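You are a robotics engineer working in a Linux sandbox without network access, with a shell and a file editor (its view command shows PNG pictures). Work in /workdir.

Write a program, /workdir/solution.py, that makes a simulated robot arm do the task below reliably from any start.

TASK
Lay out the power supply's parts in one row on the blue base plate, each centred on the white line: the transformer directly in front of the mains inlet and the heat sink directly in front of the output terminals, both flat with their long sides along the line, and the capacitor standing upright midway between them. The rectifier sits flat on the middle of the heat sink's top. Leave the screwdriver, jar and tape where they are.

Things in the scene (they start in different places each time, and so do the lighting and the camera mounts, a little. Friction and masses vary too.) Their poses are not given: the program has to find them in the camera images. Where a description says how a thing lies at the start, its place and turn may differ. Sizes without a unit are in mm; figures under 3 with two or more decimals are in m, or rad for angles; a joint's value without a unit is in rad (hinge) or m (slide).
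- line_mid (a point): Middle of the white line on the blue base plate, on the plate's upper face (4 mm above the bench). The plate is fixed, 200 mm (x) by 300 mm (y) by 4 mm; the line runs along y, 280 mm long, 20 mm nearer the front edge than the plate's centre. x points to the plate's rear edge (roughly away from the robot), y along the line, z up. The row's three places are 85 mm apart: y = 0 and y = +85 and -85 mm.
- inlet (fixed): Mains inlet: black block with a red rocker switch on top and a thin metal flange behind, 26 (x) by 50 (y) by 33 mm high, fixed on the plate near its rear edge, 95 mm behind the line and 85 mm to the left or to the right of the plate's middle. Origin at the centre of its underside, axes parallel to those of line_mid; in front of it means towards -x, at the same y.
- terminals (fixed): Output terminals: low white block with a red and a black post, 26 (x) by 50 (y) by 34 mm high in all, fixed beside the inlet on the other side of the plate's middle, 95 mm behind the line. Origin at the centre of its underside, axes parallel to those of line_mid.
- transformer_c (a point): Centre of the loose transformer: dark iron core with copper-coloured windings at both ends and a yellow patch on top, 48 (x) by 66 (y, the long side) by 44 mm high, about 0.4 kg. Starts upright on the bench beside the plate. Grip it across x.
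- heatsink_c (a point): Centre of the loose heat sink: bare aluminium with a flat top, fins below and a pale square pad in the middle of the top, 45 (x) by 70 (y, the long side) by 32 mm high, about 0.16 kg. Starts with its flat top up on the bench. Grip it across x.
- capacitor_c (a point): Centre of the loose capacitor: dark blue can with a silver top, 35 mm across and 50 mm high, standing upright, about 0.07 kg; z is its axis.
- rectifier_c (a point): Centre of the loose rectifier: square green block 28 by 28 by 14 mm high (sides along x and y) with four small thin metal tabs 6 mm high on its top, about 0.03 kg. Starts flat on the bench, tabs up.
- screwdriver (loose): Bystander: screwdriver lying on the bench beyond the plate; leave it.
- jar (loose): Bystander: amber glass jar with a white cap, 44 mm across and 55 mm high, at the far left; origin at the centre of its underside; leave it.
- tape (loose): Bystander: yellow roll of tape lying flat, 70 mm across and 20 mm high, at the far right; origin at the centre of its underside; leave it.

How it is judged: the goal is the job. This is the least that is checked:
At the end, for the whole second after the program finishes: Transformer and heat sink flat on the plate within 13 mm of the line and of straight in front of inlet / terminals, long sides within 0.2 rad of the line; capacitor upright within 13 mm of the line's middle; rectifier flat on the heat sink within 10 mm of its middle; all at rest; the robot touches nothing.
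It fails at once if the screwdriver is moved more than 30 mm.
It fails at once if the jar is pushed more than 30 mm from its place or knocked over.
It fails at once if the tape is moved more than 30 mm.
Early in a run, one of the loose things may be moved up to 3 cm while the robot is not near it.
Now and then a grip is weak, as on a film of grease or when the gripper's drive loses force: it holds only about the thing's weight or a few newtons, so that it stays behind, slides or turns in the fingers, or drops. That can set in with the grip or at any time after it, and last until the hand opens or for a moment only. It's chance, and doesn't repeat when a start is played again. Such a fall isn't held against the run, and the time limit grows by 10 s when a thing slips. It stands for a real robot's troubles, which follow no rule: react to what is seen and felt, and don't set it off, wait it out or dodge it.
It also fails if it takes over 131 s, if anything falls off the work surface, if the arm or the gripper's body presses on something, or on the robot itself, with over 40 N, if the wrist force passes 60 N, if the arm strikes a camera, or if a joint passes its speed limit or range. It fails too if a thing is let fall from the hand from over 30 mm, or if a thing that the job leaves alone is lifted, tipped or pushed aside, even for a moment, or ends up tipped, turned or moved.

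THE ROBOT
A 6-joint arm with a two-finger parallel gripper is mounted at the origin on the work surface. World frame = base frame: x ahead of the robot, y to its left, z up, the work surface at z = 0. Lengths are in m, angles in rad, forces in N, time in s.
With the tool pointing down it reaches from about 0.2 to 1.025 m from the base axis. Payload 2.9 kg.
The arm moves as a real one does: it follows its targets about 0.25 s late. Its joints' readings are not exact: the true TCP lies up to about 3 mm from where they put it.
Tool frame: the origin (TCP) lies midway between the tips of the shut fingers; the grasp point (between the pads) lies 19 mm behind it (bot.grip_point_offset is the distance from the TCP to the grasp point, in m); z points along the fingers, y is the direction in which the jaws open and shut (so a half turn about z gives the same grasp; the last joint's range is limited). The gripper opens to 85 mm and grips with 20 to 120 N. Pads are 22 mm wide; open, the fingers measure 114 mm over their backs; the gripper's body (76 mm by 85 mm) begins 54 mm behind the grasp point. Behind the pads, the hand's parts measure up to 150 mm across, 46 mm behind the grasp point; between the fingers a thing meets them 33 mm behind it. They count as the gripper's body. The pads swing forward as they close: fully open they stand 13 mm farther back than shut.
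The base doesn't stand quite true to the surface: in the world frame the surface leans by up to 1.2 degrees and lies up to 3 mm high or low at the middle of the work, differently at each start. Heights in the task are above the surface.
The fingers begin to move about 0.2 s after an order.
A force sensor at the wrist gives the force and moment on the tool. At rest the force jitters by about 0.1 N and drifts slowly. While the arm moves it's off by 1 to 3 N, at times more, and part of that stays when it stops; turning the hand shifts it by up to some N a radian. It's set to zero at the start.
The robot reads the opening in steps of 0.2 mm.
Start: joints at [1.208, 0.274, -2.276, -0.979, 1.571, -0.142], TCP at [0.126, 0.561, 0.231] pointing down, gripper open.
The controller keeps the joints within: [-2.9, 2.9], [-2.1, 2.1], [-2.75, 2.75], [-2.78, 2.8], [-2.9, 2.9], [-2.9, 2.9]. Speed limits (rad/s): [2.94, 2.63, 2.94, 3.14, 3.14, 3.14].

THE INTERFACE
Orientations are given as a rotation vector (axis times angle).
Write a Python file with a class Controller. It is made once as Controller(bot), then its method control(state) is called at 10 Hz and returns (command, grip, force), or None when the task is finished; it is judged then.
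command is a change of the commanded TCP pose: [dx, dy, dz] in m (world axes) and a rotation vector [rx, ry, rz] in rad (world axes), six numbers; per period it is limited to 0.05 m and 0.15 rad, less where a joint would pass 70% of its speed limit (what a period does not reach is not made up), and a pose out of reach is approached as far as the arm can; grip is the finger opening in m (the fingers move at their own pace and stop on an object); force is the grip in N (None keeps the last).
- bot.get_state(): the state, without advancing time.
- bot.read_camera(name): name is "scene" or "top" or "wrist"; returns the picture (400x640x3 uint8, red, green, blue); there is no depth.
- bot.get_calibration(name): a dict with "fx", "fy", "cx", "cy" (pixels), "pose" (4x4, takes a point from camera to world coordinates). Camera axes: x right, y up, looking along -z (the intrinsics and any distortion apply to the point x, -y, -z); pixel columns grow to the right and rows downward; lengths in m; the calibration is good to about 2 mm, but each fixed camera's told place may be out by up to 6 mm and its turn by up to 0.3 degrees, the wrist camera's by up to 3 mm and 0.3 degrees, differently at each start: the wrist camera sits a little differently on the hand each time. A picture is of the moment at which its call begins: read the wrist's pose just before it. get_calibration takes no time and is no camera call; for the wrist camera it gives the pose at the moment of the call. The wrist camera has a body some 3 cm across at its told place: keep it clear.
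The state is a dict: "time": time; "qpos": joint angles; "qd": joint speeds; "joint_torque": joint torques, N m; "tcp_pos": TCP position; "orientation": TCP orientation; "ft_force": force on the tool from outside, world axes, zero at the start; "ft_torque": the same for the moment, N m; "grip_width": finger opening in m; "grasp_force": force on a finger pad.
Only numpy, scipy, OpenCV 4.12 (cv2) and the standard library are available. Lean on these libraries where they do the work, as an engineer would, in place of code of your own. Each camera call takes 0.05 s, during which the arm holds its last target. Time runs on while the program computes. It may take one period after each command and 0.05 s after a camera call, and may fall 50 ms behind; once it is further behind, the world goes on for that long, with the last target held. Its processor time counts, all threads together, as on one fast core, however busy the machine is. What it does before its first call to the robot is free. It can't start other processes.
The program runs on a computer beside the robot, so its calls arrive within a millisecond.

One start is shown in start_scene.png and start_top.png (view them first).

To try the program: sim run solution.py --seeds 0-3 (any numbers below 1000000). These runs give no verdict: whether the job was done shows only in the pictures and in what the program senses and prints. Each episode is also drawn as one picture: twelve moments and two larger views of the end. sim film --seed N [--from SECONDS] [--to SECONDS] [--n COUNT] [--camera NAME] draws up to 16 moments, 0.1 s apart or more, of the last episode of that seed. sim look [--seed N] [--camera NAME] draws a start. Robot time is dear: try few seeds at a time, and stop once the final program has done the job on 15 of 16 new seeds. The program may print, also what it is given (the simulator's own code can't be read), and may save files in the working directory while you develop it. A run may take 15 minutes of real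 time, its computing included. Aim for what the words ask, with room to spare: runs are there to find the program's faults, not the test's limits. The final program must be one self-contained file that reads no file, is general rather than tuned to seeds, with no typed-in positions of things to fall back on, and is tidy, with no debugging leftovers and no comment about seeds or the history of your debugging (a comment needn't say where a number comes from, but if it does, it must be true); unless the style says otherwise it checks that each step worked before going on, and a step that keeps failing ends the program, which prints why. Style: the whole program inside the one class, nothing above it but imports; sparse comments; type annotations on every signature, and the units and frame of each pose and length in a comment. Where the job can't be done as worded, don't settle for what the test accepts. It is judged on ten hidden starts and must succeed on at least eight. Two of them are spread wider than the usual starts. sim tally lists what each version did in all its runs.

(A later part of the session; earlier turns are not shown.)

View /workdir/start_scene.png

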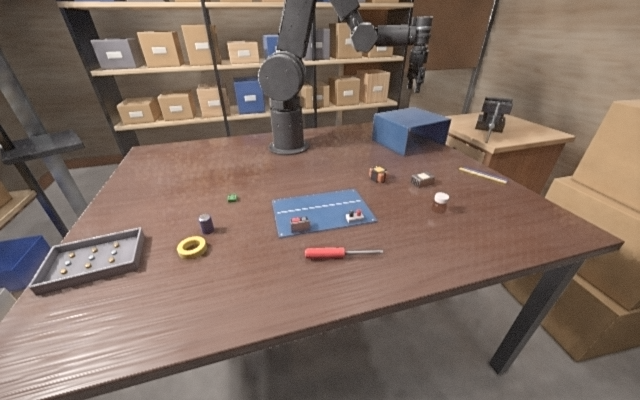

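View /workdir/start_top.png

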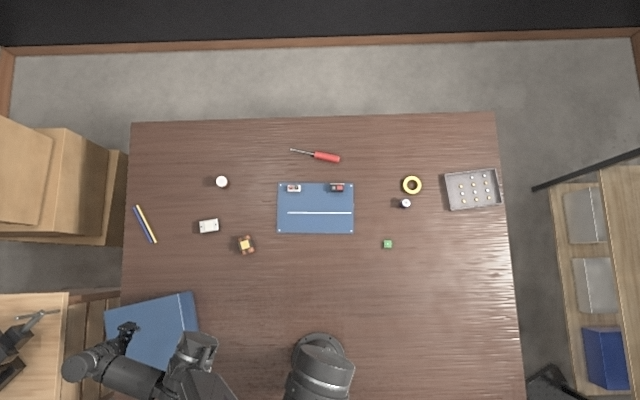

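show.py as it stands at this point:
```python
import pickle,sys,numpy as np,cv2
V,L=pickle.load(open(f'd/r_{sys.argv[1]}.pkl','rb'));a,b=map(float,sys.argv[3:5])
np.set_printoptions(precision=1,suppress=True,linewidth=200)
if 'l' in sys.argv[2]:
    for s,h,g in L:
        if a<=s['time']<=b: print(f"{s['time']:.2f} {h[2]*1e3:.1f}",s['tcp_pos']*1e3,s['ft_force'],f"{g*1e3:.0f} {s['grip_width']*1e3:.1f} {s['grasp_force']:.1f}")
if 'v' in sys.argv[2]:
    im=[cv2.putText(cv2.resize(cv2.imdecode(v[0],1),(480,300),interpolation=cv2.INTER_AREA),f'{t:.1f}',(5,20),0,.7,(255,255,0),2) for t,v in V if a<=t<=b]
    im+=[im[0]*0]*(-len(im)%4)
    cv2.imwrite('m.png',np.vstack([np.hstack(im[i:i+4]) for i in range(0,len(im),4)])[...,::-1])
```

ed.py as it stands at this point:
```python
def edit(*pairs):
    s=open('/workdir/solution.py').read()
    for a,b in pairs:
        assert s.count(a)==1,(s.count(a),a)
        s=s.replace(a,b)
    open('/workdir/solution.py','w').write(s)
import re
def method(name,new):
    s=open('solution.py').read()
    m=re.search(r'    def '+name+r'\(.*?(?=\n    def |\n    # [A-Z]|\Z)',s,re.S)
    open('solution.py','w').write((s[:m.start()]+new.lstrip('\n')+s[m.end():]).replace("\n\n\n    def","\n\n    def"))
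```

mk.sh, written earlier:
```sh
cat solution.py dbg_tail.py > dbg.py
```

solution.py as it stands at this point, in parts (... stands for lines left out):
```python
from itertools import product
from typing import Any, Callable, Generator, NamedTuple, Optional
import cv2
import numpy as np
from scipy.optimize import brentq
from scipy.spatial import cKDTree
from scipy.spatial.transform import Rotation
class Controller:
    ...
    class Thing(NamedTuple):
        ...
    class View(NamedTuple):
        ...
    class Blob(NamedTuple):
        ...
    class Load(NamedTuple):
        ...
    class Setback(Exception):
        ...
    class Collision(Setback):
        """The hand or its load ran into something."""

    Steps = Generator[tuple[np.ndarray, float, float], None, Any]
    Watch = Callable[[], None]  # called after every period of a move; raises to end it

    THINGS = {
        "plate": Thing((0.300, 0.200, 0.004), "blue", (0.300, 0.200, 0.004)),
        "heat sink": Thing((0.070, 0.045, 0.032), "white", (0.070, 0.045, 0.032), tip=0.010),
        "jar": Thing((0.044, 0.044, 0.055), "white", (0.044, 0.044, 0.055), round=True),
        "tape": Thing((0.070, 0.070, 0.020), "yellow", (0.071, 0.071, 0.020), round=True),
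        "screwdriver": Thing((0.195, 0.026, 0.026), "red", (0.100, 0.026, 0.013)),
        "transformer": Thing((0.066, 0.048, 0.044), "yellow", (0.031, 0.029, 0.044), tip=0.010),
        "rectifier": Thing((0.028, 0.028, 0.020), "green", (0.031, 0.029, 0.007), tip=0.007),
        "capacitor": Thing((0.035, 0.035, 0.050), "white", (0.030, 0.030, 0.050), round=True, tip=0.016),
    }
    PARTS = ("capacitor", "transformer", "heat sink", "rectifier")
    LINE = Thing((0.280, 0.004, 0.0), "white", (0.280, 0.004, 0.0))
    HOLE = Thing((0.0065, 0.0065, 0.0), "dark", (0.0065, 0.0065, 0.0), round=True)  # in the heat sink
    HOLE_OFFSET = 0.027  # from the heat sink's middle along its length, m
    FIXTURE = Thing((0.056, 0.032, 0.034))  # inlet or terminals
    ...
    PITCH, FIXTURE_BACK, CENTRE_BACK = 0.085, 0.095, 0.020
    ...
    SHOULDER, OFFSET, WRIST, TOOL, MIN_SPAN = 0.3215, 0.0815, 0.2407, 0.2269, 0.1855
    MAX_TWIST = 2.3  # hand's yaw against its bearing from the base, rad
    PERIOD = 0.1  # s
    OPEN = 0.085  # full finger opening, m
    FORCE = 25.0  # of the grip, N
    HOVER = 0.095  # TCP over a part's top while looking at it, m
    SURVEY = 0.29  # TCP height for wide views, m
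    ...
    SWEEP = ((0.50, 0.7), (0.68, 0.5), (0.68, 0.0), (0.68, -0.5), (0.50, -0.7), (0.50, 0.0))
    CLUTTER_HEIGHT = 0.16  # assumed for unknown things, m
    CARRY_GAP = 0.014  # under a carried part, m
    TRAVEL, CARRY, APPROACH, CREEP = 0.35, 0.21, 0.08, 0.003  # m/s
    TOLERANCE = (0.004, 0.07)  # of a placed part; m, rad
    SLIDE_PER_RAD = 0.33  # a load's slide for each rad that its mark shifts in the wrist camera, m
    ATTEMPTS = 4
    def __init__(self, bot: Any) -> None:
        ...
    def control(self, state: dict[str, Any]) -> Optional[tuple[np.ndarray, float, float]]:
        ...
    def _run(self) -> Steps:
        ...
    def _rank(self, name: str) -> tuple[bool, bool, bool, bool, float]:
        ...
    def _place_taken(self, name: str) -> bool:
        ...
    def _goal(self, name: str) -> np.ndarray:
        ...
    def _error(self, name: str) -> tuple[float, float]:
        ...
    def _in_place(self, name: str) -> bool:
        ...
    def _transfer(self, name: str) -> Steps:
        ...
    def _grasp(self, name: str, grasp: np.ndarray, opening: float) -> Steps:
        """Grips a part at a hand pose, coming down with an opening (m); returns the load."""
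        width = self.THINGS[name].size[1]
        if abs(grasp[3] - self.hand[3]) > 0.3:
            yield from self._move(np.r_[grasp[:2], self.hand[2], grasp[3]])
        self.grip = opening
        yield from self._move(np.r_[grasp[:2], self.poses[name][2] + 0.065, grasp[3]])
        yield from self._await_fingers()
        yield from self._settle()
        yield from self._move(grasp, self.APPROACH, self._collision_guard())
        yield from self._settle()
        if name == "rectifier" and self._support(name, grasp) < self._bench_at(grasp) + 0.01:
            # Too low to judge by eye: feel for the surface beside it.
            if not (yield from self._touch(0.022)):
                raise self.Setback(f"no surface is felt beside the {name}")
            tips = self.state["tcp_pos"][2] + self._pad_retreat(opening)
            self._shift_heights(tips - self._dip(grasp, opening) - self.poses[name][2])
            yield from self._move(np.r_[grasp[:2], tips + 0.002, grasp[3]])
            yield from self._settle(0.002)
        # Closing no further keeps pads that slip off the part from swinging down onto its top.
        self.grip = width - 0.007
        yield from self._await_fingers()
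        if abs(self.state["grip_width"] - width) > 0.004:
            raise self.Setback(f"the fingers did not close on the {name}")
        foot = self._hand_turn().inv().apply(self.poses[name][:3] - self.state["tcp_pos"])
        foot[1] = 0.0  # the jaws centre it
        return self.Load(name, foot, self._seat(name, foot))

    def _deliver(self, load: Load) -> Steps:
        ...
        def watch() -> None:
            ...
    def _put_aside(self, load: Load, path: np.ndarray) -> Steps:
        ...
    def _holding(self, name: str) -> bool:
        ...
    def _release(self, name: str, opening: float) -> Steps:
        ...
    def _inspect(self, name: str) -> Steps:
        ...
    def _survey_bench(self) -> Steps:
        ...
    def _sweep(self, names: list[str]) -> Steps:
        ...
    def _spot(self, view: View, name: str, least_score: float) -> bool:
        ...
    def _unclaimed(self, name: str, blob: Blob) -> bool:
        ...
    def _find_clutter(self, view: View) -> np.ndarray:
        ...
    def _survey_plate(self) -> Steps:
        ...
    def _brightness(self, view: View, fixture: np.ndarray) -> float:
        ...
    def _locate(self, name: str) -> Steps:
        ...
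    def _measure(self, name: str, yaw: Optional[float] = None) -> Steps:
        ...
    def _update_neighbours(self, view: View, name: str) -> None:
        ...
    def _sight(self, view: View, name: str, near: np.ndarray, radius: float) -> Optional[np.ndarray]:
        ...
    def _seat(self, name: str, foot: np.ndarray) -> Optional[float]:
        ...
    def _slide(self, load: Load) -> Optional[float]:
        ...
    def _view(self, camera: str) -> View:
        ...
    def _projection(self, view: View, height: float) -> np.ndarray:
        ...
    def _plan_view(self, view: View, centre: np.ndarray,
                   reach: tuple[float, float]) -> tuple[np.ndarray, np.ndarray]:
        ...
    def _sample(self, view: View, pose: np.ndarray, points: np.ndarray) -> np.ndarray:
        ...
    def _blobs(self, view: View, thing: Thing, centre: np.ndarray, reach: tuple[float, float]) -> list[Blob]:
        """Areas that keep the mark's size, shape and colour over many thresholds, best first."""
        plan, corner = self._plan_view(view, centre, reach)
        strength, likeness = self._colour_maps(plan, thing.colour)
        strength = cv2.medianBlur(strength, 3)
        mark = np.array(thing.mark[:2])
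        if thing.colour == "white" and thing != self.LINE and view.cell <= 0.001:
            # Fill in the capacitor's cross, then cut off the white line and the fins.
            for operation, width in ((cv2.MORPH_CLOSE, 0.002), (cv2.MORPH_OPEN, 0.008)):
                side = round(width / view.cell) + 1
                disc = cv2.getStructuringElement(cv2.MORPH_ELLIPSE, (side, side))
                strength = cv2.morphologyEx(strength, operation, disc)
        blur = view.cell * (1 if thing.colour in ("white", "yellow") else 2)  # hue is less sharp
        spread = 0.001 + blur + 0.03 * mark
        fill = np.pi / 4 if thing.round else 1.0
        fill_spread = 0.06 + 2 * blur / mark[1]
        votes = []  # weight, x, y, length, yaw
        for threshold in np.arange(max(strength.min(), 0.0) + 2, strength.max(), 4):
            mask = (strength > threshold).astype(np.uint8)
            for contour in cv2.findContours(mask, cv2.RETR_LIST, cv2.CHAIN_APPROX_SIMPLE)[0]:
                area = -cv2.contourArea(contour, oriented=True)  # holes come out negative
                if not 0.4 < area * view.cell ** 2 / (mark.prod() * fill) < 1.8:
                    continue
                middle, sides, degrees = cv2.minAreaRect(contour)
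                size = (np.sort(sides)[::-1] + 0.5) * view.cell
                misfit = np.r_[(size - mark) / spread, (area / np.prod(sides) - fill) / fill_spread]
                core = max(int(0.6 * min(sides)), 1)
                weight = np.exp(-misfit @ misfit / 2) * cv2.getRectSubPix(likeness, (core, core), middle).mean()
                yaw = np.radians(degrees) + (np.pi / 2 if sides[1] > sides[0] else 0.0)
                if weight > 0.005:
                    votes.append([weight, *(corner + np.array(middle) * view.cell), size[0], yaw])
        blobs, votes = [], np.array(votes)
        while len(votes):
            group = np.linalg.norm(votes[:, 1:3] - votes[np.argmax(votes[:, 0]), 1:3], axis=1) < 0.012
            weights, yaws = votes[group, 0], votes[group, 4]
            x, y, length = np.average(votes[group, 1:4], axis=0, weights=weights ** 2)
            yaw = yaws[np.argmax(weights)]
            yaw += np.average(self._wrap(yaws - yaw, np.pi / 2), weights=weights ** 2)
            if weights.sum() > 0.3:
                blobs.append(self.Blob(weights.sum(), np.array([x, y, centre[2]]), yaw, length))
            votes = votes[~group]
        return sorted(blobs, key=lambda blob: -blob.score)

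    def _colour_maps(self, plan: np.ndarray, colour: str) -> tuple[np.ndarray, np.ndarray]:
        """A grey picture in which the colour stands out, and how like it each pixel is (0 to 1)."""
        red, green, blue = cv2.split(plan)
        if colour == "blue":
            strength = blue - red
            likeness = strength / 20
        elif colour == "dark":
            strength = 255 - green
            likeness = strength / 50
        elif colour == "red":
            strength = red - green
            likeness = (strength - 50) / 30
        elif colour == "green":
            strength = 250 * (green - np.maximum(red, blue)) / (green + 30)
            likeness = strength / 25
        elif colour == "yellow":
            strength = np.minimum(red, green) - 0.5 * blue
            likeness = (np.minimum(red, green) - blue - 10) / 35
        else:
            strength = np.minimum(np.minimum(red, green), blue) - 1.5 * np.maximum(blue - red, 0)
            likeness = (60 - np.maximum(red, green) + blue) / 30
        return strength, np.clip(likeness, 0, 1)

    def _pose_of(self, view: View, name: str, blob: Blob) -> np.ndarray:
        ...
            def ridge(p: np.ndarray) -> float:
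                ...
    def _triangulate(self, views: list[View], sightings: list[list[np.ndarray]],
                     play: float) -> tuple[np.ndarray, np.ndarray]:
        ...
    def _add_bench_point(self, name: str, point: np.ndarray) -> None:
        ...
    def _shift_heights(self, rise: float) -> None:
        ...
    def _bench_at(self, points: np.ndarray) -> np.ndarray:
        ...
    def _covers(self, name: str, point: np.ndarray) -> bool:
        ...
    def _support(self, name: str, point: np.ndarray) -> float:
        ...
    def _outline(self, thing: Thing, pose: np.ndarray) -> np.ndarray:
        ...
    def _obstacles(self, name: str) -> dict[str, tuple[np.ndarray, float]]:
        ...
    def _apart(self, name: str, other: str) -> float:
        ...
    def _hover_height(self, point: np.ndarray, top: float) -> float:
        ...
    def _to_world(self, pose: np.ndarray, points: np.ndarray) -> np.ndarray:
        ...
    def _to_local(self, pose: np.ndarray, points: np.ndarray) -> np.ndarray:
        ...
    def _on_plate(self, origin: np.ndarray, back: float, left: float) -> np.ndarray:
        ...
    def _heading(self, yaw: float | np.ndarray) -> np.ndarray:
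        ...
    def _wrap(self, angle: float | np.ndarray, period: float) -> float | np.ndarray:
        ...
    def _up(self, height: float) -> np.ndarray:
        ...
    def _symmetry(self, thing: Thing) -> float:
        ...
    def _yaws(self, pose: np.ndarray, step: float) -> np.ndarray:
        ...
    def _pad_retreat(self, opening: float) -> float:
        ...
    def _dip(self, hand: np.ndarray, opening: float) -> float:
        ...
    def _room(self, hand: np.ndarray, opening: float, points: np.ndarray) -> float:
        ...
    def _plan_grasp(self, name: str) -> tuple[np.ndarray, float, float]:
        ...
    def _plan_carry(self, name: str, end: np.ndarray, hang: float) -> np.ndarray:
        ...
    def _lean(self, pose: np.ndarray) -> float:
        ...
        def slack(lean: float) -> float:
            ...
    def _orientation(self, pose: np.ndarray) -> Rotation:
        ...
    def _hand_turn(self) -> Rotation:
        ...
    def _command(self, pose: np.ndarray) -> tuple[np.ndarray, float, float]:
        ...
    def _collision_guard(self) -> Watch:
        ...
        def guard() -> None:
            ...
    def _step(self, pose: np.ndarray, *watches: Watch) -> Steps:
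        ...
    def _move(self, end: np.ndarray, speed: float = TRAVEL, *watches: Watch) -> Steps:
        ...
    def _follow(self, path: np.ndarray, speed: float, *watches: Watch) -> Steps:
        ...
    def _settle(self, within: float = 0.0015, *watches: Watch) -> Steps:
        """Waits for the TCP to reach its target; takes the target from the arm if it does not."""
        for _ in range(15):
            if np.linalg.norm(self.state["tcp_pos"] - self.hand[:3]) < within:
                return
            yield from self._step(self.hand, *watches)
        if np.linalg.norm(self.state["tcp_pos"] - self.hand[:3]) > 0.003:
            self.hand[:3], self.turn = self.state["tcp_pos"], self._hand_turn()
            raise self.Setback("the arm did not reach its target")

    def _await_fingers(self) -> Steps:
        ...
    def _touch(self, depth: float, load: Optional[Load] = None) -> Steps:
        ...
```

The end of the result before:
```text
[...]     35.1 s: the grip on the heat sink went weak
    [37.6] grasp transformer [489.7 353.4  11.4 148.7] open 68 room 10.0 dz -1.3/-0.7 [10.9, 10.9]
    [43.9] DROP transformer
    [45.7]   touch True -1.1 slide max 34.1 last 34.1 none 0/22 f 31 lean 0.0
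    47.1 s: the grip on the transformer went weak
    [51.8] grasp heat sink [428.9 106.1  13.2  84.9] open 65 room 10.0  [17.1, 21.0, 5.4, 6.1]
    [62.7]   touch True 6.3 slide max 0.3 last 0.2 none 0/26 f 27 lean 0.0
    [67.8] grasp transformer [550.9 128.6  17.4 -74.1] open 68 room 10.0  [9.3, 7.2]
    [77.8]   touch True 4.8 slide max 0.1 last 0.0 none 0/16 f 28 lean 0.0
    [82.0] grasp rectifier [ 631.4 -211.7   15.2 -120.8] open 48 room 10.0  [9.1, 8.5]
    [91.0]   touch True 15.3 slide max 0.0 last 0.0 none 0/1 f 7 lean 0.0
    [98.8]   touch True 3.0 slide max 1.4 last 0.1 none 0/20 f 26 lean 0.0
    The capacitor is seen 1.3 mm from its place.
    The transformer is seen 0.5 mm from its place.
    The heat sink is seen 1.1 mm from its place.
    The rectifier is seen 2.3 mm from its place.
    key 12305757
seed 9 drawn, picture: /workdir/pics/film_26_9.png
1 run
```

```bash
cd /workdir; python3 show.py 12475407 l 75.7 81; python3 show.py 12305757 l 43.6 46; python3 t_top.py 0 3 2>&1 | tail -3; grep -n "_candidates" t_top.py
```

```text
75.78 -0.9 [ 593.7 -368.     0.3] [-0.5  0.7 -0.2] 48 47.9 0.0
75.88 -1.2 [ 593.7 -368.     0. ] [-1.4  1.7  3.5] 48 47.9 1.7
75.97 0.2 [ 593.8 -368.    -0. ] [-5.8  5.  11. ] 48 47.9 5.5
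76.08 1.3 [ 593.8 -368.    -0. ] [-6.   5.1 10.9] 48 47.9 5.4
76.17 2.3 [ 593.8 -368.    -0. ] [-5.9  5.  10.9] 48 47.9 5.4
76.28 3.3 [ 593.8 -368.    -0. ] [-6.1  4.9 11. ] 48 47.9 5.4
76.38 4.3 [ 593.8 -368.    -0. ] [-6.  5. 11.] 48 47.9 5.4
76.47 4.3 [ 593.8 -368.    -0. ] [-5.9  5.  11. ] 48 47.9 5.4
76.58 4.3 [ 593.8 -368.    -0. ] [-6.2  4.9 11. ] 48 47.9 5.4
76.67 4.3 [ 593.8 -368.    -0. ] [-6.   5.1 11. ] 48 47.9 5.4
76.78 4.3 [ 593.8 -368.    -0.1] [-5.7  4.6 14.5] 48 47.9 7.2
76.88 4.3 [ 593.8 -368.    -0.1] [-4.9  4.3 15.9] 48 47.9 7.9
76.97 4.3 [ 593.8 -368.    -0.1] [-5.1  4.3 15.9] 48 47.9 7.9
77.08 4.3 [ 593.8 -368.    -0.1] [-5.3  4.5 15.7] 48 47.9 7.9
77.17 4.3 [ 593.8 -368.    -0.1] [-5.3  4.3 16.2] 48 47.9 7.9
77.28 4.3 [ 593.8 -368.    -0.1] [-5.3  4.2 16.1] 48 47.9 7.9
77.38 4.3 [ 593.8 -368.    -0.1] [-5.1  4.5 16. ] 48 47.9 7.9
77.47 4.3 [ 593.8 -368.    -0.1] [-5.2  4.4 15.9] 48 47.9 7.9
77.58 4.3 [ 593.8 -368.    -0.1] [-5.2  4.4 16.2] 48 47.9 7.9
77.67 4.3 [ 593.8 -368.    -0.1] [-5.4  4.3 16.1] 48 47.9 7.9
77.78 4.3 [ 593.8 -368.    -0.1] [-5.2  4.3 15.8] 48 47.9 7.9
77.88 4.3 [ 593.8 -368.    -0.1] [-5.3  4.1 16. ] 48 47.9 7.9
77.97 4.4 [ 593.8 -368.    -0.1] [-5.1  4.2 15.5] 48 47.9 7.7
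78.08 13.4 [ 593.5 -367.8    0.4] [-0.2  0.7 -0.7] 48 47.9 0.0
78.17 26.9 [ 594.1 -368.3    4.6] [-0.9  1.2 -1.2] 48 47.9 0.0
78.28 44.9 [ 595.1 -369.1   15. ] [-0.8 -0.3 -0.4] 48 47.9 0.0
78.38 62.9 [ 594.8 -368.8   28.7] [-0.7  0.2 -1.3] 48 47.9 0.0
78.47 80.9 [ 594.8 -368.8   45.2] [-2.1  0.3  0.4] 48 47.9 0.0
78.58 94.4 [ 595.2 -369.1   62.5] [-1.2 -0.2 -0.7] 48 47.9 0.0
78.67 103.4 [ 595.6 -369.4   79.6] [0.1 1.3 0.4] 48 47.9 0.0
78.78 107.9 [ 595.7 -369.6   94.2] [-0.1  1.3  0.6] 48 47.9 0.0
78.88 109.1 [ 595.1 -369.6  104.3] [-0.4  0.2  0.5] 85 47.9 0.0
78.97 111.5 [ 593.7 -368.8  109.8] [0.4 0.8 0.6] 85 47.9 0.0
79.08 113.8 [ 587.4 -370.2  112.1] [0.  0.6 1.6] 85 61.0 0.0
79.17 116.2 [ 575.1 -374.4  112.8] [-0.6  0.4  0.1] 85 75.0 0.0
79.28 117.3 [ 561.3 -380.5  115. ] [-0.5  1.4  1. ] 85 85.0 0.0
79.38 117.3 [ 549.3 -386.9  118.4] [-1.4  0.5  0.5] 85 85.0 0.0
79.47 117.3 [ 541.8 -390.7  120.6] [-0.5  0.6 -0.4] 85 85.0 0.0
79.58 117.3 [ 538.8 -392.5  121.7] [-0.2  0.8  0.2] 85 85.0 0.0
79.67 117.3 [ 537.7 -393.1  121.8] [-0.5  0.8  0. ] 85 85.0 0.0
79.78 117.3 [ 537.2 -393.1  121.7] [-0.5  0.6 -0.1] 85 85.0 0.0
79.88 117.3 [ 536.8 -393.1  121.7] [-0.5  0.6 -0.1] 85 85.0 0.0
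79.97 117.3 [ 536.7 -393.2  121.9] [-0.5  0.6 -0.2] 85 85.0 0.0
80.08 117.3 [ 536.6 -393.3  122.1] [-0.4  0.6  0.1] 85 85.0 0.0
80.17 117.3 [ 536.5 -393.4  122.1] [-0.5  0.7  0.1] 85 85.0 0.0
80.28 117.3 [ 536.4 -393.4  122.1] [-0.1  0.5 -0.1] 85 85.0 0.0
80.38 117.3 [ 536.4 -393.4  122.2] [-0.6  0.7 -0.1] 85 85.0 0.0
80.47 117.3 [ 536.3 -393.5  122.2] [-0.6  0.5 -0. ] 85 85.0 0.0
80.58 117.3 [ 536.3 -393.5  122.2] [-0.4  0.3 -0.2] 85 85.0 0.0
80.67 117.3 [ 536.3 -393.5  122.2] [-0.6  0.5 -0.1] 85 85.0 0.0
80.78 117.3 [ 536.3 -393.5  122.2] [-0.5  0.6 -0.3] 85 85.0 0.0
80.88 121.0 [ 536.3 -393.5  122.2] [-0.6  0.4 -0.3] 85 85.0 0.0
80.97 119.7 [ 536.4 -393.7  122.4] [ 0.   0.8 -0.2] 85 85.0 0.0
43.62 32.0 [530.6 225.   32.1] [-0.2  1.2 -4.5] 41 47.7 26.5
43.77 32.1 [535.9 205.7  32.3] [-0.1  0.2 -5.2] 41 47.7 26.5
43.92 32.3 [540.8 186.3  32.5] [-0.5  0.8 -5.4] 41 47.7 26.5
44.08 32.5 [545.3 166.8  32.6] [ 0.5  0.9 -4.3] 41 47.7 26.5
44.23 32.6 [549.5 147.3  33. ] [-0.2 -0.3  0.2] 41 53.1 0.0
44.42 32.6 [553.7 122.7  33.6] [0.9 0.8 0.3] 41 47.2 26.2
44.52 32.6 [554.4 116.7  33.6] [0.1 1.2 5.3] 41 47.2 26.9
44.62 32.6 [554.7 114.1  33.6] [0.1 2.3 5.2] 41 47.2 26.9
44.73 32.6 [554.8 113.2  33.6] [0.2 2.3 4.6] 41 47.2 26.9
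44.83 32.3 [554.8 112.8  33.6] [-0.1  2.5  5. ] 41 47.2 26.9
44.92 32.0 [554.8 112.7  33.6] [0.1 2.5 4.3] 41 47.2 26.8
45.02 31.7 [554.8 112.6  33.6] [0.2 2.1 2.3] 41 47.2 26.6
45.12 31.4 [554.8 112.6  33.6] [-0.   1.3 -0.9] 41 47.2 26.2
45.23 31.1 [554.9 112.5  33.7] [-0.1  0.5 -4.4] 41 47.2 26.3
45.33 30.8 [555.1 112.5  33.9] [ 0.   0.5 -4.9] 41 47.2 26.4
45.42 30.5 [555.3 112.5  34.1] [-0.   0.7 -4.9] 41 47.2 26.4
45.52 30.2 [555.5 112.5  34.3] [ 0.3  0.5 -4.6] 41 47.2 26.5
45.62 29.9 [555.3 112.5  33.5] [-5.6 -0.1 21. ] 41 47.2 29.5
45.73 33.7 [555.7 112.5  33.5] [-5.9 -0.1 29.9] 41 47.2 30.5
45.83 33.7 [555.7 112.5  33.5] [-5.9 -0.2 29.3] 68 47.2 30.5
45.92 33.7 [555.7 112.5  33.5] [-6.  -0.1 29. ] 68 47.2 30.5
    return _nx.concatenate(arrs, 1, dtype=dtype, casting=casting)
           ~~~~~~~~~~~~~~~^^^^^^^^^^^^^^^^^^^^^^^^^^^^^^^^^^^^^^^
ValueError: need at least one array to concatenate
11:    def _candidates(s,v,n):
12:        r=super()._candidates(v,n)
```

```bash
cd /workdir; python3 - <<'E'
from ed import *
edit(
('''            yield from self._move(np.r_[grasp[:2], tips + 0.002, grasp[3]])
            yield from self._settle(0.002)
''','''            for rise in (0.014, 0.001):  # the joints' friction swallows a short move up
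                yield from self._move(np.r_[grasp[:2], tips + rise, grasp[3]])
                yield from self._settle(0.002)
'''),
("self.hand[:3]) > 0.003:","self.hand[:3]) > 0.010:"),
("takes the target from the arm if it does not.","if it stays far off, its place becomes the target."),
('''0.032), "white"''','''0.032), "silver"'''),('''0.050), "white"''','''0.050), "silver"'''),
('thing.colour == "white" and thing != self.LINE and','thing.colour == "silver" and'),
('(1 if thing.colour in ("white", "yellow") else 2)','(1 if thing.colour in ("white", "silver", "yellow") else 2)'),
(''' - 1.5 * np.maximum(blue - red, 0)
''','''
            if colour == "silver":  # against the blue can and plate
                strength -= 1.5 * np.maximum(blue - red, 0)
'''),
)
t=open('t_top.py').read()
a=t.index("    def _candidates");b=t.index("A={}")
t=t[:a]+'''    def _spot(s,v,n,l):
        r=super()._spot(v,n,l);A.setdefault(n,[]).append(([b.score for b in s.b if s._unclaimed(n,b)]+[0,0])[:2]+[seed]);return r
'''+t[b:]
open('t_top.py','w').write(t)
E
python3 t_top.py 0 160; sh mk.sh; (cat dbg.py inj_tail.py; echo "DROP={'rectifier':13}")>inj.py; sim run inj.py --seeds 8-8; cat solution.py
```

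```text
plate med 3.3 low [[1.2, 0.0, 41.0], [1.5, 0.0, 144.0], [1.8, 0.0, 86.0]] ratio [[4.4, 0.0, 0.0], [4.6, 0.0, 1.0], [3.6, 0.0, 2.0]]
heat sink med 16.1 low [[8.2, 0.0, 81.0], [8.9, 0.0, 79.0], [9.3, 0.0, 65.0]] ratio [[16.3, 0.6, 96.0], [16.2, 0.6, 83.0], [18.1, 0.5, 64.0]]
jar med 17.7 low [[2.4, 0.0, 114.0], [2.5, 0.0, 47.0], [6.0, 0.0, 3.0]] ratio [[22.0, 3.2, 96.0], [19.9, 1.7, 24.0], [19.2, 1.2, 116.0]]
tape med 8.8 low [[1.8, 0.0, 149.0], [2.2, 0.0, 110.0], [2.6, 0.0, 148.0]] ratio [[10.7, 0.0, 0.0], [10.1, 0.0, 1.0], [7.4, 0.0, 2.0]]
screwdriver med 4.2 low [[1.4, 0.0, 56.0], [1.5, 0.0, 115.0], [1.6, 0.0, 108.0]] ratio [[4.4, 0.0, 0.0], [3.9, 0.0, 1.0], [4.1, 0.0, 2.0]]
transformer med 5.8 low [[0.3, 0.0, 96.0], [2.2, 0.0, 110.0], [2.7, 0.0, 116.0]] ratio [[6.0, 0.0, 0.0], [5.8, 0.0, 1.0], [5.6, 0.0, 2.0]]
rectifier med 4.1 low [[0.7, 0.0, 133.0], [0.7, 0.0, 96.0], [1.2, 0.0, 32.0]] ratio [[3.6, 0.0, 0.0], [3.6, 0.0, 1.0], [3.4, 0.0, 2.0]]
capacitor med 19.2 low [[10.3, 0.0, 133.0], [10.5, 0.0, 58.0], [12.3, 0.0, 90.0]] ratio [[17.6, 1.8, 5.0], [20.3, 1.4, 15.0], [22.3, 1.5, 10.0]]
seed 8: ran (95.12 s, 0.12 s of it while the program computed)
  peaks (forces smoothed over 0.04 s; joint_speed as a share of its limit): {'wrist_N': 17.22, 'joint_speed': 0.37}
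  printed:
    [6.5] line 0.2789 [ 7.6 10.5] mount [0.8 1.  0.5]
    [9.9] grasp capacitor [ 299.8 -376.9   21.4   26.3] open 55 room 10.0 dz -2.1/-0.1 [18.2, 26.4]
    [21.6]   touch True 5.0 slide max 0.4 last 0.2 none 0/35 f 26 lean 0.0
    [26.4] grasp heat sink [289.4 335.   13.3 118.3] open 65 room 10.0 dz 4.5/0.6 [10.1, 7.7]
    [38.7]   touch True 5.0 slide max 0.4 last 0.3 none 0/37 f 27 lean 0.0
    [43.0] grasp transformer [567.6 308.8  11.7  97.5] open 68 room 10.0 dz -1.2/-0.7 [10.1, 8.8]
    [55.2]   touch True 14.0 slide max 0.5 last -1.0 none 9/23 f 28 lean 0.0
    [60.4] grasp rectifier [ 593.8 -367.9   12.2   53. ] open 48 room 10.0  [10.0, 8.5]
    [68.4]   touch True 12.0 slide max 0.0 last 0.0 none 0/1 f 6 lean 0.0
    [72.3] DROP rectifier
    [73.1]   touch False 0.3 slide max -1.0 last -1.0 none 15/15 f 0 lean 0.0
    74.4 s: the grip on the rectifier went weak
    [76.3] grasp rectifier [ 587.  -285.8    8.7   61.3] open 48 room 10.0  [10.4, 5.9]
    [82.7]   touch True 8.7 slide max 0.0 last 0.0 none 0/1 f 7 lean 0.0
    [92.2]   touch True 5.3 slide max 1.3 last 1.3 none 0/25 f 27 lean 0.0
    The capacitor is seen 0.7 mm from its place.
    The transformer is seen 0.8 mm from its place.
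    The heat sink is seen 1.2 mm from its place.
    The rectifier is seen 1.4 mm from its place.
    key 12475407
seed 8 drawn, picture: /workdir/pics/film_27_8.png
1 run
from itertools import product
from typing import Any, Callable, Generator, NamedTuple, Optional

import cv2
import numpy as np
from scipy.optimize import brentq
from scipy.spatial import cKDTree
from scipy.spatial.transform import Rotation


class Controller:
    """Lays out the power supply's parts along the line on the base plate.

    Lengths are in m, angles in rad, forces in N, times in s, and all are in the world
    frame unless a comment says otherwise. A pose is [x, y, z, yaw]. The hand's pose is
    its TCP, pointing down, with the yaw of the tool's x axis. A thing's pose is the middle
    of its underside with the yaw of its long side: a hand of that yaw grips across it.
    """

    class Thing(NamedTuple):
        size: tuple[float, float, float]  # length, width, height; m, own frame
        colour: str = ""  # of the mark that it is found by
        mark: tuple[float, float, float] = (0.0, 0.0, 0.0)  # its length, width, height over the underside; m
        round: bool = False
        tip: float = 0.0  # fingertips' height over its underside when gripped, m

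    class View(NamedTuple):
        image: np.ndarray
        lens: np.ndarray  # fx, fy, cx, cy; pixels
        turn: np.ndarray  # camera axes to world axes
        eye: np.ndarray  # camera's place; m, world
        cell: float  # grid pitch of the plan views made from it, m

    class Blob(NamedTuple):
        score: float
        centre: np.ndarray  # x, y, z; m, world
        yaw: float  # of its long side; rad, world
        length: float  # m

    class Load(NamedTuple):
        name: str
        foot: np.ndarray  # middle of its underside; m, tool frame
        seat: Optional[float]  # elevation of its mark when gripped; rad, wrist camera frame

    class Setback(Exception):
        """A step failed; the message says how."""

    class Collision(Setback):
        """The hand or its load ran into something."""

    Steps = Generator[tuple[np.ndarray, float, float], None, Any]
    Watch = Callable[[], None]  # called after every period of a move; raises to end it

    THINGS = {
        "plate": Thing((0.300, 0.200, 0.004), "blue", (0.300, 0.200, 0.004)),
        "heat sink": Thing((0.070, 0.045, 0.032), "silver", (0.070, 0.045, 0.032), tip=0.010),
        "jar": Thing((0.044, 0.044, 0.055), "white", (0.044, 0.044, 0.055), round=True),
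        "tape": Thing((0.070, 0.070, 0.020), "yellow", (0.071, 0.071, 0.020), round=True),
        "screwdriver": Thing((0.195, 0.026, 0.026), "red", (0.100, 0.026, 0.013)),
        "transformer": Thing((0.066, 0.048, 0.044), "yellow", (0.031, 0.029, 0.044), tip=0.010),
        "rectifier": Thing((0.028, 0.028, 0.020), "green", (0.031, 0.029, 0.007), tip=0.007),
        "capacitor": Thing((0.035, 0.035, 0.050), "silver", (0.030, 0.030, 0.050), round=True, tip=0.016),
    }
    PARTS = ("capacitor", "transformer", "heat sink", "rectifier")
    LINE = Thing((0.280, 0.004, 0.0), "white", (0.280, 0.004, 0.0))
    HOLE = Thing((0.0065, 0.0065, 0.0), "dark", (0.0065, 0.0065, 0.0), round=True)  # in the heat sink
    HOLE_OFFSET = 0.027  # from the heat sink's middle along its length, m
    FIXTURE = Thing((0.056, 0.032, 0.034))  # inlet or terminals
    # Plate frame, m: spacing of the row; line to fixtures; line to the plate's centre.
    PITCH, FIXTURE_BACK, CENTRE_BACK = 0.085, 0.095, 0.020

    # Arm, m: shoulder height; sideways offset; joint 4 to tool axis; joint 5 to TCP;
    # least span from shoulder to joint 4 that the elbow's range allows.
    SHOULDER, OFFSET, WRIST, TOOL, MIN_SPAN = 0.3215, 0.0815, 0.2407, 0.2269, 0.1855
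    MAX_TWIST = 2.3  # hand's yaw against its bearing from the base, rad

    PERIOD = 0.1  # s
    OPEN = 0.085  # full finger opening, m
    FORCE = 25.0  # of the grip, N
    HOVER = 0.095  # TCP over a part's top while looking at it, m
    SURVEY = 0.29  # TCP height for wide views, m
    # TCP's distance (m) and bearing (rad) from the base for a search of the whole bench.
    SWEEP = ((0.50, 0.7), (0.68, 0.5), (0.68, 0.0), (0.68, -0.5), (0.50, -0.7), (0.50, 0.0))
    CLUTTER_HEIGHT = 0.16  # assumed for unknown things, m
    CARRY_GAP = 0.014  # under a carried part, m
    TRAVEL, CARRY, APPROACH, CREEP = 0.35, 0.21, 0.08, 0.003  # m/s
    TOLERANCE = (0.004, 0.07)  # of a placed part; m, rad
    SLIDE_PER_RAD = 0.33  # a load's slide for each rad that its mark shifts in the wrist camera, m
    ATTEMPTS = 4

    def __init__(self, bot: Any) -> None:
        self.bot = bot
        self.state = bot.get_state()
        self.turn = Rotation.from_rotvec(self.state["orientation"])  # commanded, world
        x_axis = self.turn.apply([1, 0, 0])
        self.hand = np.r_[self.state["tcp_pos"], np.arctan2(x_axis[1], x_axis[0])]  # commanded pose
        self.grip = self.OPEN
        self.mount = np.zeros(3)  # correction to the wrist camera's place; m, camera frame
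        self.bench = np.zeros(3)  # bench height = bench . [x, y, 1]
        self.bench_points: dict[str, np.ndarray] = {}  # x, y, z
        self.poses: dict[str, np.ndarray] = {}
        self.goals: dict[str, np.ndarray] = {}
        self.unsure: set[str] = set()  # parts whose pose has to be measured afresh
        self.beside: set[str] = set()  # things just seen next to the part being picked
        self.fixed: dict[str, tuple[np.ndarray, float]] = {}  # outline (x, y), height over the bench
        self.clutter = np.empty((0, 2))  # outlines (x, y) of unknown things
        self.script = self._run()

    def control(self, state: dict[str, Any]) -> Optional[tuple[np.ndarray, float, float]]:
        self.state = state
        try:
            return next(self.script, None)
        except self.Setback as reason:
            print(f"Stopped: {reason}")
            return None

    # The job

    def _run(self) -> Steps:
        yield from self._survey_bench()
        yield from self._survey_plate()
        failures = dict.fromkeys(self.PARTS, 0)
        while todo := [name for name in self.PARTS if not self._in_place(name)]:
            name = min(todo, key=self._rank)
            try:
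                yield from self._locate(name)
                if not self._in_place(name):
                    yield from self._transfer(name)
                    yield from self._inspect(name)
            except self.Setback as reason:
                print(f"{self.state['time']:.1f} s: {reason}")
                self.unsure.add(name)
                failures[name] += 1
                if failures[name] == self.ATTEMPTS:
                    raise self.Setback(f"{self.ATTEMPTS} attempts failed; in the last, {reason}") from reason
        for name in self.PARTS:
            print(f"The {name} is seen {self._error(name)[0] * 1e3:.1f} mm from its place.")

    def _rank(self, name: str) -> tuple[bool, bool, bool, bool, float]:
        """Sort key: rectifier last, hindered parts late, else capacitor, then the longest way."""
        way = np.linalg.norm((self._goal(name) - self.poses[name])[:2])
        hemmed_in = self._plan_grasp(name)[2] < 0.005
        return name == "rectifier", self._place_taken(name), hemmed_in, name != "capacitor", -way

    def _place_taken(self, name: str) -> bool:
        if name == "rectifier":
            return False
        points = np.vstack([outline for outline, _ in self._obstacles(name).values()])
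        needed = np.array(self.THINGS[name].size[:2]) / 2 + [0.005, 0.028]  # with the open fingers
        return bool(np.any(np.all(np.abs(self._to_local(self.goals[name], points)) < needed, axis=1)))

    def _goal(self, name: str) -> np.ndarray:
        if name == "rectifier":
            return self.poses["heat sink"] + self._up(self.THINGS["heat sink"].size[2])
        return self.goals[name]

    def _error(self, name: str) -> tuple[float, float]:
        """Distance (m) and turn (rad) between a part and its goal."""
        thing, miss = self.THINGS[name], self.poses[name] - self._goal(name)
        angle = abs(self._wrap(miss[3], np.pi)) if thing.size[0] > thing.size[1] else 0.0
        return float(np.linalg.norm(miss[:2])), angle

    def _in_place(self, name: str) -> bool:
        return name not in self.unsure and bool(np.all(np.less(self._error(name), self.TOLERANCE)))

    def _transfer(self, name: str) -> Steps:
        grasp, opening, room = self._plan_grasp(name)
        if room < 0.001:
            raise self.Setback(f"no room for the fingers beside the {name}")
        if self._place_taken(name):
            raise self.Setback(f"something lies at the place of the {name}")
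        try:
            load = yield from self._grasp(name, grasp, opening)
            yield from self._deliver(load)
        except self.Setback:
            # A falling part may have knocked those near it.
            self.unsure.update(other for other in self.PARTS if self._apart(name, other) < 0.12)
            yield from self._release(name, opening)
            raise
        yield from self._release(name, opening)

    def _grasp(self, name: str, grasp: np.ndarray, opening: float) -> Steps:
        """Grips a part at a hand pose, coming down with an opening (m); returns the load."""
        width = self.THINGS[name].size[1]
        if abs(grasp[3] - self.hand[3]) > 0.3:
            yield from self._move(np.r_[grasp[:2], self.hand[2], grasp[3]])
        self.grip = opening
        yield from self._move(np.r_[grasp[:2], self.poses[name][2] + 0.065, grasp[3]])
        yield from self._await_fingers()
        yield from self._settle()
        yield from self._move(grasp, self.APPROACH, self._collision_guard())
        yield from self._settle()
        if name == "rectifier" and self._support(name, grasp) < self._bench_at(grasp) + 0.01:
            # Too low to judge by eye: feel for the surface beside it.
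            if not (yield from self._touch(0.022)):
                raise self.Setback(f"no surface is felt beside the {name}")
            tips = self.state["tcp_pos"][2] + self._pad_retreat(opening)
            self._shift_heights(tips - self._dip(grasp, opening) - self.poses[name][2])
            for rise in (0.014, 0.001):  # the joints' friction swallows a short move up
                yield from self._move(np.r_[grasp[:2], tips + rise, grasp[3]])
                yield from self._settle(0.002)
        # Closing no further keeps pads that slip off the part from swinging down onto its top.
        self.grip = width - 0.007
        yield from self._await_fingers()
        if abs(self.state["grip_width"] - width) > 0.004:
            raise self.Setback(f"the fingers did not close on the {name}")
        foot = self._hand_turn().inv().apply(self.poses[name][:3] - self.state["tcp_pos"])
        foot[1] = 0.0  # the jaws centre it
        return self.Load(name, foot, self._seat(name, foot))

    def _deliver(self, load: Load) -> Steps:
        """Lifts the load, carries it to its goal and lowers it until it is felt to land."""
        goal, start = self._goal(load.name), self.hand.copy()
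        yaw = min(self._yaws(goal, np.pi), key=lambda angle: abs(angle - start[3]))
        end = np.r_[goal[:3] - self._orientation(np.r_[goal[:3], yaw]).apply(load.foot), yaw]
        sag = (self._lean(start) + self._lean(end)) * self.THINGS[load.name].size[0] / 2
        path = self._plan_carry(load.name, end, load.foot[2] + sag)
        slides = []

        def watch() -> None:
            if not self._holding(load.name):
                raise self.Setback(f"the {load.name} slipped out of the fingers")
            slides.append(self._slide(load))
            if len(slides) > 1 and all(slide is not None and slide > 0.008 for slide in slides[-2:]):
                raise self.Setback(f"the {load.name} slid in the fingers")
            if self.state["grasp_force"] < self.FORCE / 3:
                raise self.Setback(f"the grip on the {load.name} went weak")

        try:
            yield from self._move(path[0], self.APPROACH, watch)
            yield from self._settle(0.003, watch)
            guard = self._collision_guard()
            yield from self._follow(path, self.CARRY, watch, guard)
            yield from self._move(end + self._up(self.CARRY_GAP + sag), self.APPROACH, watch, guard)
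            yield from self._settle(0.002, watch)
        except self.Setback:
            yield from self._put_aside(load, path)
< truncated lines 271-640 >
...f _triangulate(self, views: list[View], sightings: list[list[np.ndarray]],
                     play: float) -> tuple[np.ndarray, np.ndarray]:
        """Points (m, world) at which the rays through the sightings meet, and the camera's
        shift (m, camera frame; expected size `play`) that makes them meet best."""
        count = len(sightings[0])
        rows = [np.c_[np.zeros((3, 3 * count)), np.eye(3) * 0.0003 / play]]
        values = [np.zeros(3)]
        for view, points in zip(views, sightings):
            for which, point in zip(np.eye(count), points):
                ray = point - view.eye
                across = np.eye(3) - np.outer(ray, ray) / (ray @ ray)
                rows.append(np.c_[np.kron(which, across), -across @ view.turn])
                values.append(across @ view.eye)
        solution = np.linalg.lstsq(np.vstack(rows), np.concatenate(values), rcond=None)[0]
        return solution[:-3].reshape(count, 3), solution[-3:]

    # The scene's geometry

    def _add_bench_point(self, name: str, point: np.ndarray) -> None:
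        """Refits the bench's plane, with a weak pull towards level."""
        self.bench_points[name] = point
        points = np.array(list(self.bench_points.values()))
        rows = np.vstack([np.c_[points[:, :2], np.ones(len(points))], 0.08 * np.eye(2, 3)])
        self.bench = np.linalg.lstsq(rows, np.r_[points[:, 2], 0, 0], rcond=None)[0]

    def _shift_heights(self, rise: float) -> None:
        """Corrects all heights taken from the camera by what the fingers felt (m)."""
        for entry in (self.bench, *self.bench_points.values(), *self.poses.values(), *self.goals.values()):
            entry[2] += rise

    def _bench_at(self, points: np.ndarray) -> np.ndarray:
        return points[..., :2] @ self.bench[:2] + self.bench[2]

    def _covers(self, name: str, point: np.ndarray) -> bool:
        local = self._to_local(self.poses[name], point[:2])
        return bool(np.all(2 * np.abs(local) < self.THINGS[name].size[:2]))

    def _support(self, name: str, point: np.ndarray) -> float:
        """Height of what a thing would rest on at x, y."""
        bases = ("plate", "heat sink", "transformer") if name == "rectifier" else ("plate",)
        return self._bench_at(point) + sum(self.THINGS[b].size[2] for b in bases if self._covers(b, point))

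    def _outline(self, thing: Thing, pose: np.ndarray) -> np.ndarray:
        ring = self._heading(np.linspace(0, 2 * np.pi, 48, endpoint=False))
        if not thing.round:
            ring /= np.abs(ring).max(axis=1, keepdims=True)
        return self._to_world(pose, ring * thing.size[:2] / 2)

    def _obstacles(self, name: str) -> dict[str, tuple[np.ndarray, float]]:
        """Outline (x, y) and height over the bench of all that stands around a part."""
        found = dict(self.fixed)
        for other, pose in self.poses.items():
            if other not in (name, "plate"):
                thing = self.THINGS[other]
                found[other] = self._outline(thing, pose), pose[2] - self._bench_at(pose) + thing.size[2]
        return found

    def _apart(self, name: str, other: str) -> float:
        return float(np.linalg.norm((self.poses[name] - self.poses[other])[:2]))

    def _hover_height(self, point: np.ndarray, top: float) -> float:
        crowded = np.any(np.linalg.norm(self.clutter - point[:2], axis=1) < 0.14)
        return max(top + self.HOVER, self.CLUTTER_HEIGHT if crowded else 0.0)

    def _to_world(self, pose: np.ndarray, points: np.ndarray) -> np.ndarray:
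        return pose[:2] + points @ self._heading(pose[3] + np.array([0, np.pi / 2]))

    def _to_local(self, pose: np.ndarray, points: np.ndarray) -> np.ndarray:
        return (points - pose[:2]) @ self._heading(pose[3] + np.array([0, np.pi / 2])).T

    def _on_plate(self, origin: np.ndarray, back: float, left: float) -> np.ndarray:
        """The pose `back` and `left` (m, plate frame) of a pose whose yaw is along the line."""
        origin = np.r_[origin[:3], origin[3] % np.pi]
        return np.r_[self._to_world(origin, np.array([left, -back])), origin[2:]]

    def _heading(self, yaw: float | np.ndarray) -> np.ndarray:
        return np.stack([np.cos(yaw), np.sin(yaw)], axis=-1)

    def _wrap(self, angle: float | np.ndarray, period: float) -> float | np.ndarray:
        return (angle + period / 2) % period - period / 2

    def _up(self, height: float) -> np.ndarray:
        return np.array([0.0, 0.0, height, 0.0])

    # Planning

    def _symmetry(self, thing: Thing) -> float:
        """Turn (rad) between equally good grips."""
        if thing.round:
            return np.pi / 12
        return np.pi / 2 if thing.size[0] == thing.size[1] else np.pi

    def _yaws(self, pose: np.ndarray, step: float) -> np.ndarray:
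        """Hand yaws within the wrist's range that differ from the pose's by whole steps."""
        bearing = np.arctan2(pose[1], pose[0])
        least = bearing - self.MAX_TWIST
        return np.arange(least + (pose[3] - least) % step, bearing + self.MAX_TWIST, step)

    def _pad_retreat(self, opening: float) -> float:
        """How far (m) the fingertips stand behind the TCP at an opening (m)."""
        return 0.013 * (opening / self.OPEN) ** 3

    def _dip(self, hand: np.ndarray, opening: float) -> float:
        """How much lower (m) the tool's lean puts the lowest corner of the fingertips."""
        return float(np.abs(self._orientation(hand).as_matrix()[2, :2]) @ [0.011, opening / 2 + 0.007])

    def _room(self, hand: np.ndarray, opening: float, points: np.ndarray) -> float:
        """Least level distance (m) from the hand to points (x, y, z) on obstacles' upper edges."""
        depth = points[:, 2] - hand[2]
        half_x = np.interp(depth, [0.025, 0.040, 0.070], [0.011, 0.020, 0.038])
        half_y = np.interp(depth, [0.022, 0.052], [0.0145, 0.0325]) + opening / 2
        local = np.abs(self._to_local(hand, points[:, :2]))
        gaps = np.maximum(local[:, 0] - half_x, local[:, 1] - half_y)
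        return float(gaps[depth > -0.005].min(initial=1.0))

    def _plan_grasp(self, name: str) -> tuple[np.ndarray, float, float]:
        """Hand pose, finger opening (m) and the room (m) left on either side of the fingers."""
        thing, pose = self.THINGS[name], self.poses[name]
        floor = self._bench_at(pose)
        edges = np.vstack([np.c_[outline, np.full(len(outline), floor + top)]
                           for outline, top in self._obstacles(name).values()])
        edges = edges[np.linalg.norm(edges[:, :2] - pose[:2], axis=1) > thing.size[1] / 2]
        near = self.clutter[np.linalg.norm(self.clutter - pose[:2], axis=1) < 0.12]
        clutter = np.c_[near, np.full(len(near), self.CLUTTER_HEIGHT)]
        ends = self._yaws(self._goal(name), np.pi)
        shifts = (0.0, -0.008, 0.008, -0.016, 0.016) if name == "heat sink" else (0.0,)
        lifts = (0.0,) if name == "rectifier" else (0.0, thing.size[2] - thing.tip - 0.016)
        options = []
        for yaw, gap, shift, lift in product(self._yaws(pose, self._symmetry(thing)),
                                             (0.010, 0.007, 0.005, 0.003), shifts, lifts):
            height = pose[2] + thing.tip + lift - self._pad_retreat(thing.size[1])
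            hand = np.r_[pose[:2] + shift * self._heading(yaw), height, yaw]
            opening = thing.size[1] + 2 * gap
            room = min(gap, self._room(hand, opening, edges))
            turning = abs(yaw - self.hand[3]) + np.abs(ends - yaw).min()
            merit = (room + min(room, 0.004) + 0.2 * min(self._room(hand, opening, clutter), 0.01)
                     - 0.2 * (abs(shift) + lift) - 0.0005 * turning - 0.5 * self._dip(hand, opening))
            options.append((merit, hand, opening, room))
        _, hand, opening, room = max(options, key=lambda option: option[0])
        return hand + self._up(self._dip(hand, opening)), opening, room

    def _plan_carry(self, name: str, end: np.ndarray, hang: float) -> np.ndarray:
        """Hand poses to above `end` that keep the part low, round or over what is in the way.
        Its underside is `hang` (m) below the TCP."""
        length, width, _ = self.THINGS[name].size
        radius = max(np.hypot(length, width) / 2, width / 2 + 0.018) + 0.010
        start = self.hand
        u = np.linspace(0, 1, 50)[:, None]
        side = self._heading(np.arctan2(*(end - start)[1::-1]) + np.pi / 2)
        bends = np.array(list(product(np.linspace(-0.24, 0.24, 13), repeat=2)))
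        bulge = bends @ np.hstack([3 * u * (1 - u) ** 2, 3 * u ** 2 * (1 - u)]).T
        straight = start + (end - start) * u ** 2 * (3 - 2 * u)
        curves = straight[:, :2] + bulge[..., None] * side
        tops = np.full(bulge.shape, self.THINGS["plate"].size[2])
        for other, (outline, top) in self._obstacles(name).items():
            # A loose thing away from the hand may have been moved since it was seen.
            certain = other in self.fixed or other in self.beside or self._covers("plate", self.poses[other])
            berth = radius + (0.0 if certain else 0.03)
            hit = np.isfinite(cKDTree(outline).query(curves, distance_upper_bound=berth)[0])
            tops[hit] = np.maximum(tops[hit], top)
        strides = np.linalg.norm(np.gradient(curves, axis=1), axis=2)
        along = np.cumsum(strides, axis=1)
        apart = np.abs(along[:, :, None] - along[:, None, :])
        tops = np.max(tops[:, None, :] - apart, axis=2)  # ramps of 45 degrees
        cramped = np.maximum(0.43 - np.linalg.norm(curves, axis=2), 0.0)
        cluttered = np.isfinite(cKDTree(self.clutter).query(curves, distance_upper_bound=0.08)[0])
        best = np.argmin(np.sum(strides * (1 + 50 * tops + 1000 * cramped ** 2 + 10 * cluttered), axis=1))
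        heights = self._bench_at(curves[best]) + tops[best] + self.CARRY_GAP + hang
        return np.c_[curves[best], heights, straight[:, 3]]

    # Motion

    def _lean(self, pose: np.ndarray) -> float:
        """How far (rad) the tool must point towards the base for the elbow to stay in range."""
        radius = np.sqrt(pose[:2] @ pose[:2] - self.OFFSET ** 2)

        def slack(lean: float) -> float:
            out = radius + self.TOOL * np.sin(lean) - self.WRIST * np.cos(lean)
            up = pose[2] + self.TOOL * np.cos(lean) + self.WRIST * np.sin(lean) - self.SHOULDER
            return np.hypot(out, up) - self.MIN_SPAN

        return brentq(slack, 0.0, 1.0) if slack(0.0) < 0 else 0.0

    def _orientation(self, pose: np.ndarray) -> Rotation:
        bearing = np.arctan2(pose[1], pose[0]) - np.arcsin(self.OFFSET / np.linalg.norm(pose[:2]))
        axis = np.r_[self._heading(bearing + np.pi / 2), 0.0]
        return Rotation.from_rotvec(self._lean(pose) * axis) * Rotation.from_euler("xz", [np.pi, pose[3]])

    def _hand_turn(self) -> Rotation:
        return Rotation.from_rotvec(self.bot.get_state()["orientation"])

    def _command(self, pose: np.ndarray) -> tuple[np.ndarray, float, float]:
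        turn = self._orientation(pose)
        change = np.r_[pose[:3] - self.hand[:3], (turn * self.turn.inv()).as_rotvec()]
        self.hand, self.turn = pose.copy(), turn
        return change, self.grip, self.FORCE

    def _collision_guard(self) -> Watch:
        """A watch that raises when the wrist force jumps."""
        forces = [np.array(self.state["ft_force"])] * 5

        def guard() -> None:
            forces.append(np.array(self.state["ft_force"]))
            if np.linalg.norm(forces[-1] - forces[-6]) > 12.0:
                raise self.Collision("the hand met something in its way")

        return guard

    def _step(self, pose: np.ndarray, *watches: Watch) -> Steps:
        yield self._command(pose)
        try:
            for watch in watches:
                watch()
        except self.Collision:
            back = self.state["tcp_pos"] + [0, 0, 0.003] - self.hand[:3]
            for stop in np.linspace(self.hand, self.hand + np.r_[back, 0], int(np.linalg.norm(back) / 0.03) + 2)[1:]:
                yield self._command(stop)
            raise

    def _move(self, end: np.ndarray, speed: float = TRAVEL, *watches: Watch) -> Steps:
        """Moves the hand to a pose along an arc about the base."""
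        if np.allclose(self.hand, end, atol=0.001):
            return
        path = np.linspace(self.hand, end, 30)
        radii = np.linalg.norm(path[:, :2], axis=1)
        path[:, :2] *= (np.linspace(radii[0], radii[-1], len(path)) / radii)[:, None]
        yield from self._follow(path, speed, *watches)

    def _follow(self, path: np.ndarray, speed: float, *watches: Watch) -> Steps:
        """Runs along hand poses at up to `speed` (m/s), slower where the arm is folded."""
        strides = np.diff(path, axis=0)
        speeds = np.minimum(speed, np.maximum(1.2 * (np.linalg.norm(path[1:, :2], axis=1) - self.WRIST), 0.2))
        spans = np.maximum(np.linalg.norm(strides[:, :3], axis=1) / speeds, np.abs(strides[:, 3]) / 1.15)
        times = np.r_[0.0, np.cumsum(spans + 1e-6)]
        pace = np.convolve(np.ones(int(np.ceil(times[-1] / self.PERIOD))), np.ones(4))
        for time in np.cumsum(pace) / pace.sum() * times[-1]:
            yield from self._step(np.array([np.interp(time, times, column) for column in path.T]), *watches)

    def _settle(self, within: float = 0.0015, *watches: Watch) -> Steps:
        """Waits for the TCP to reach its target; if it stays far off, its place becomes the target."""
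        for _ in range(15):
            if np.linalg.norm(self.state["tcp_pos"] - self.hand[:3]) < within:
                return
            yield from self._step(self.hand, *watches)
        if np.linalg.norm(self.state["tcp_pos"] - self.hand[:3]) > 0.010:
            self.hand[:3], self.turn = self.state["tcp_pos"], self._hand_turn()
            raise self.Setback("the arm did not reach its target")

    def _await_fingers(self) -> Steps:
        """Waits until the fingers reach their opening or stop on something."""
        widths = []
        while abs(self.state["grip_width"] - self.grip) > 0.0015 and len(widths) < 25:
            widths.append(self.state["grip_width"])
            if len(widths) > 4 and np.ptp(widths[-3:]) < 0.0005:
                return
            yield self._command(self.hand)

    def _touch(self, depth: float, load: Optional[Load] = None) -> Steps:
        """Creeps down by at most `depth` (m); returns whether something was felt."""
        forces = [self.state["ft_force"][2]]
        for _ in range(int(depth / (self.CREEP * self.PERIOD))):
            yield self._command(self.hand - self._up(self.CREEP * self.PERIOD))
            if self.state["ft_force"][2] - np.median(forces) > 2.0:
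                yield self._command(np.r_[self.hand[:2], self.state["tcp_pos"][2] + 0.0002, self.hand[3]])
                return True
            if load and not self._holding(load.name):
                break
            forces.append(self.state["ft_force"][2])
        return False
```

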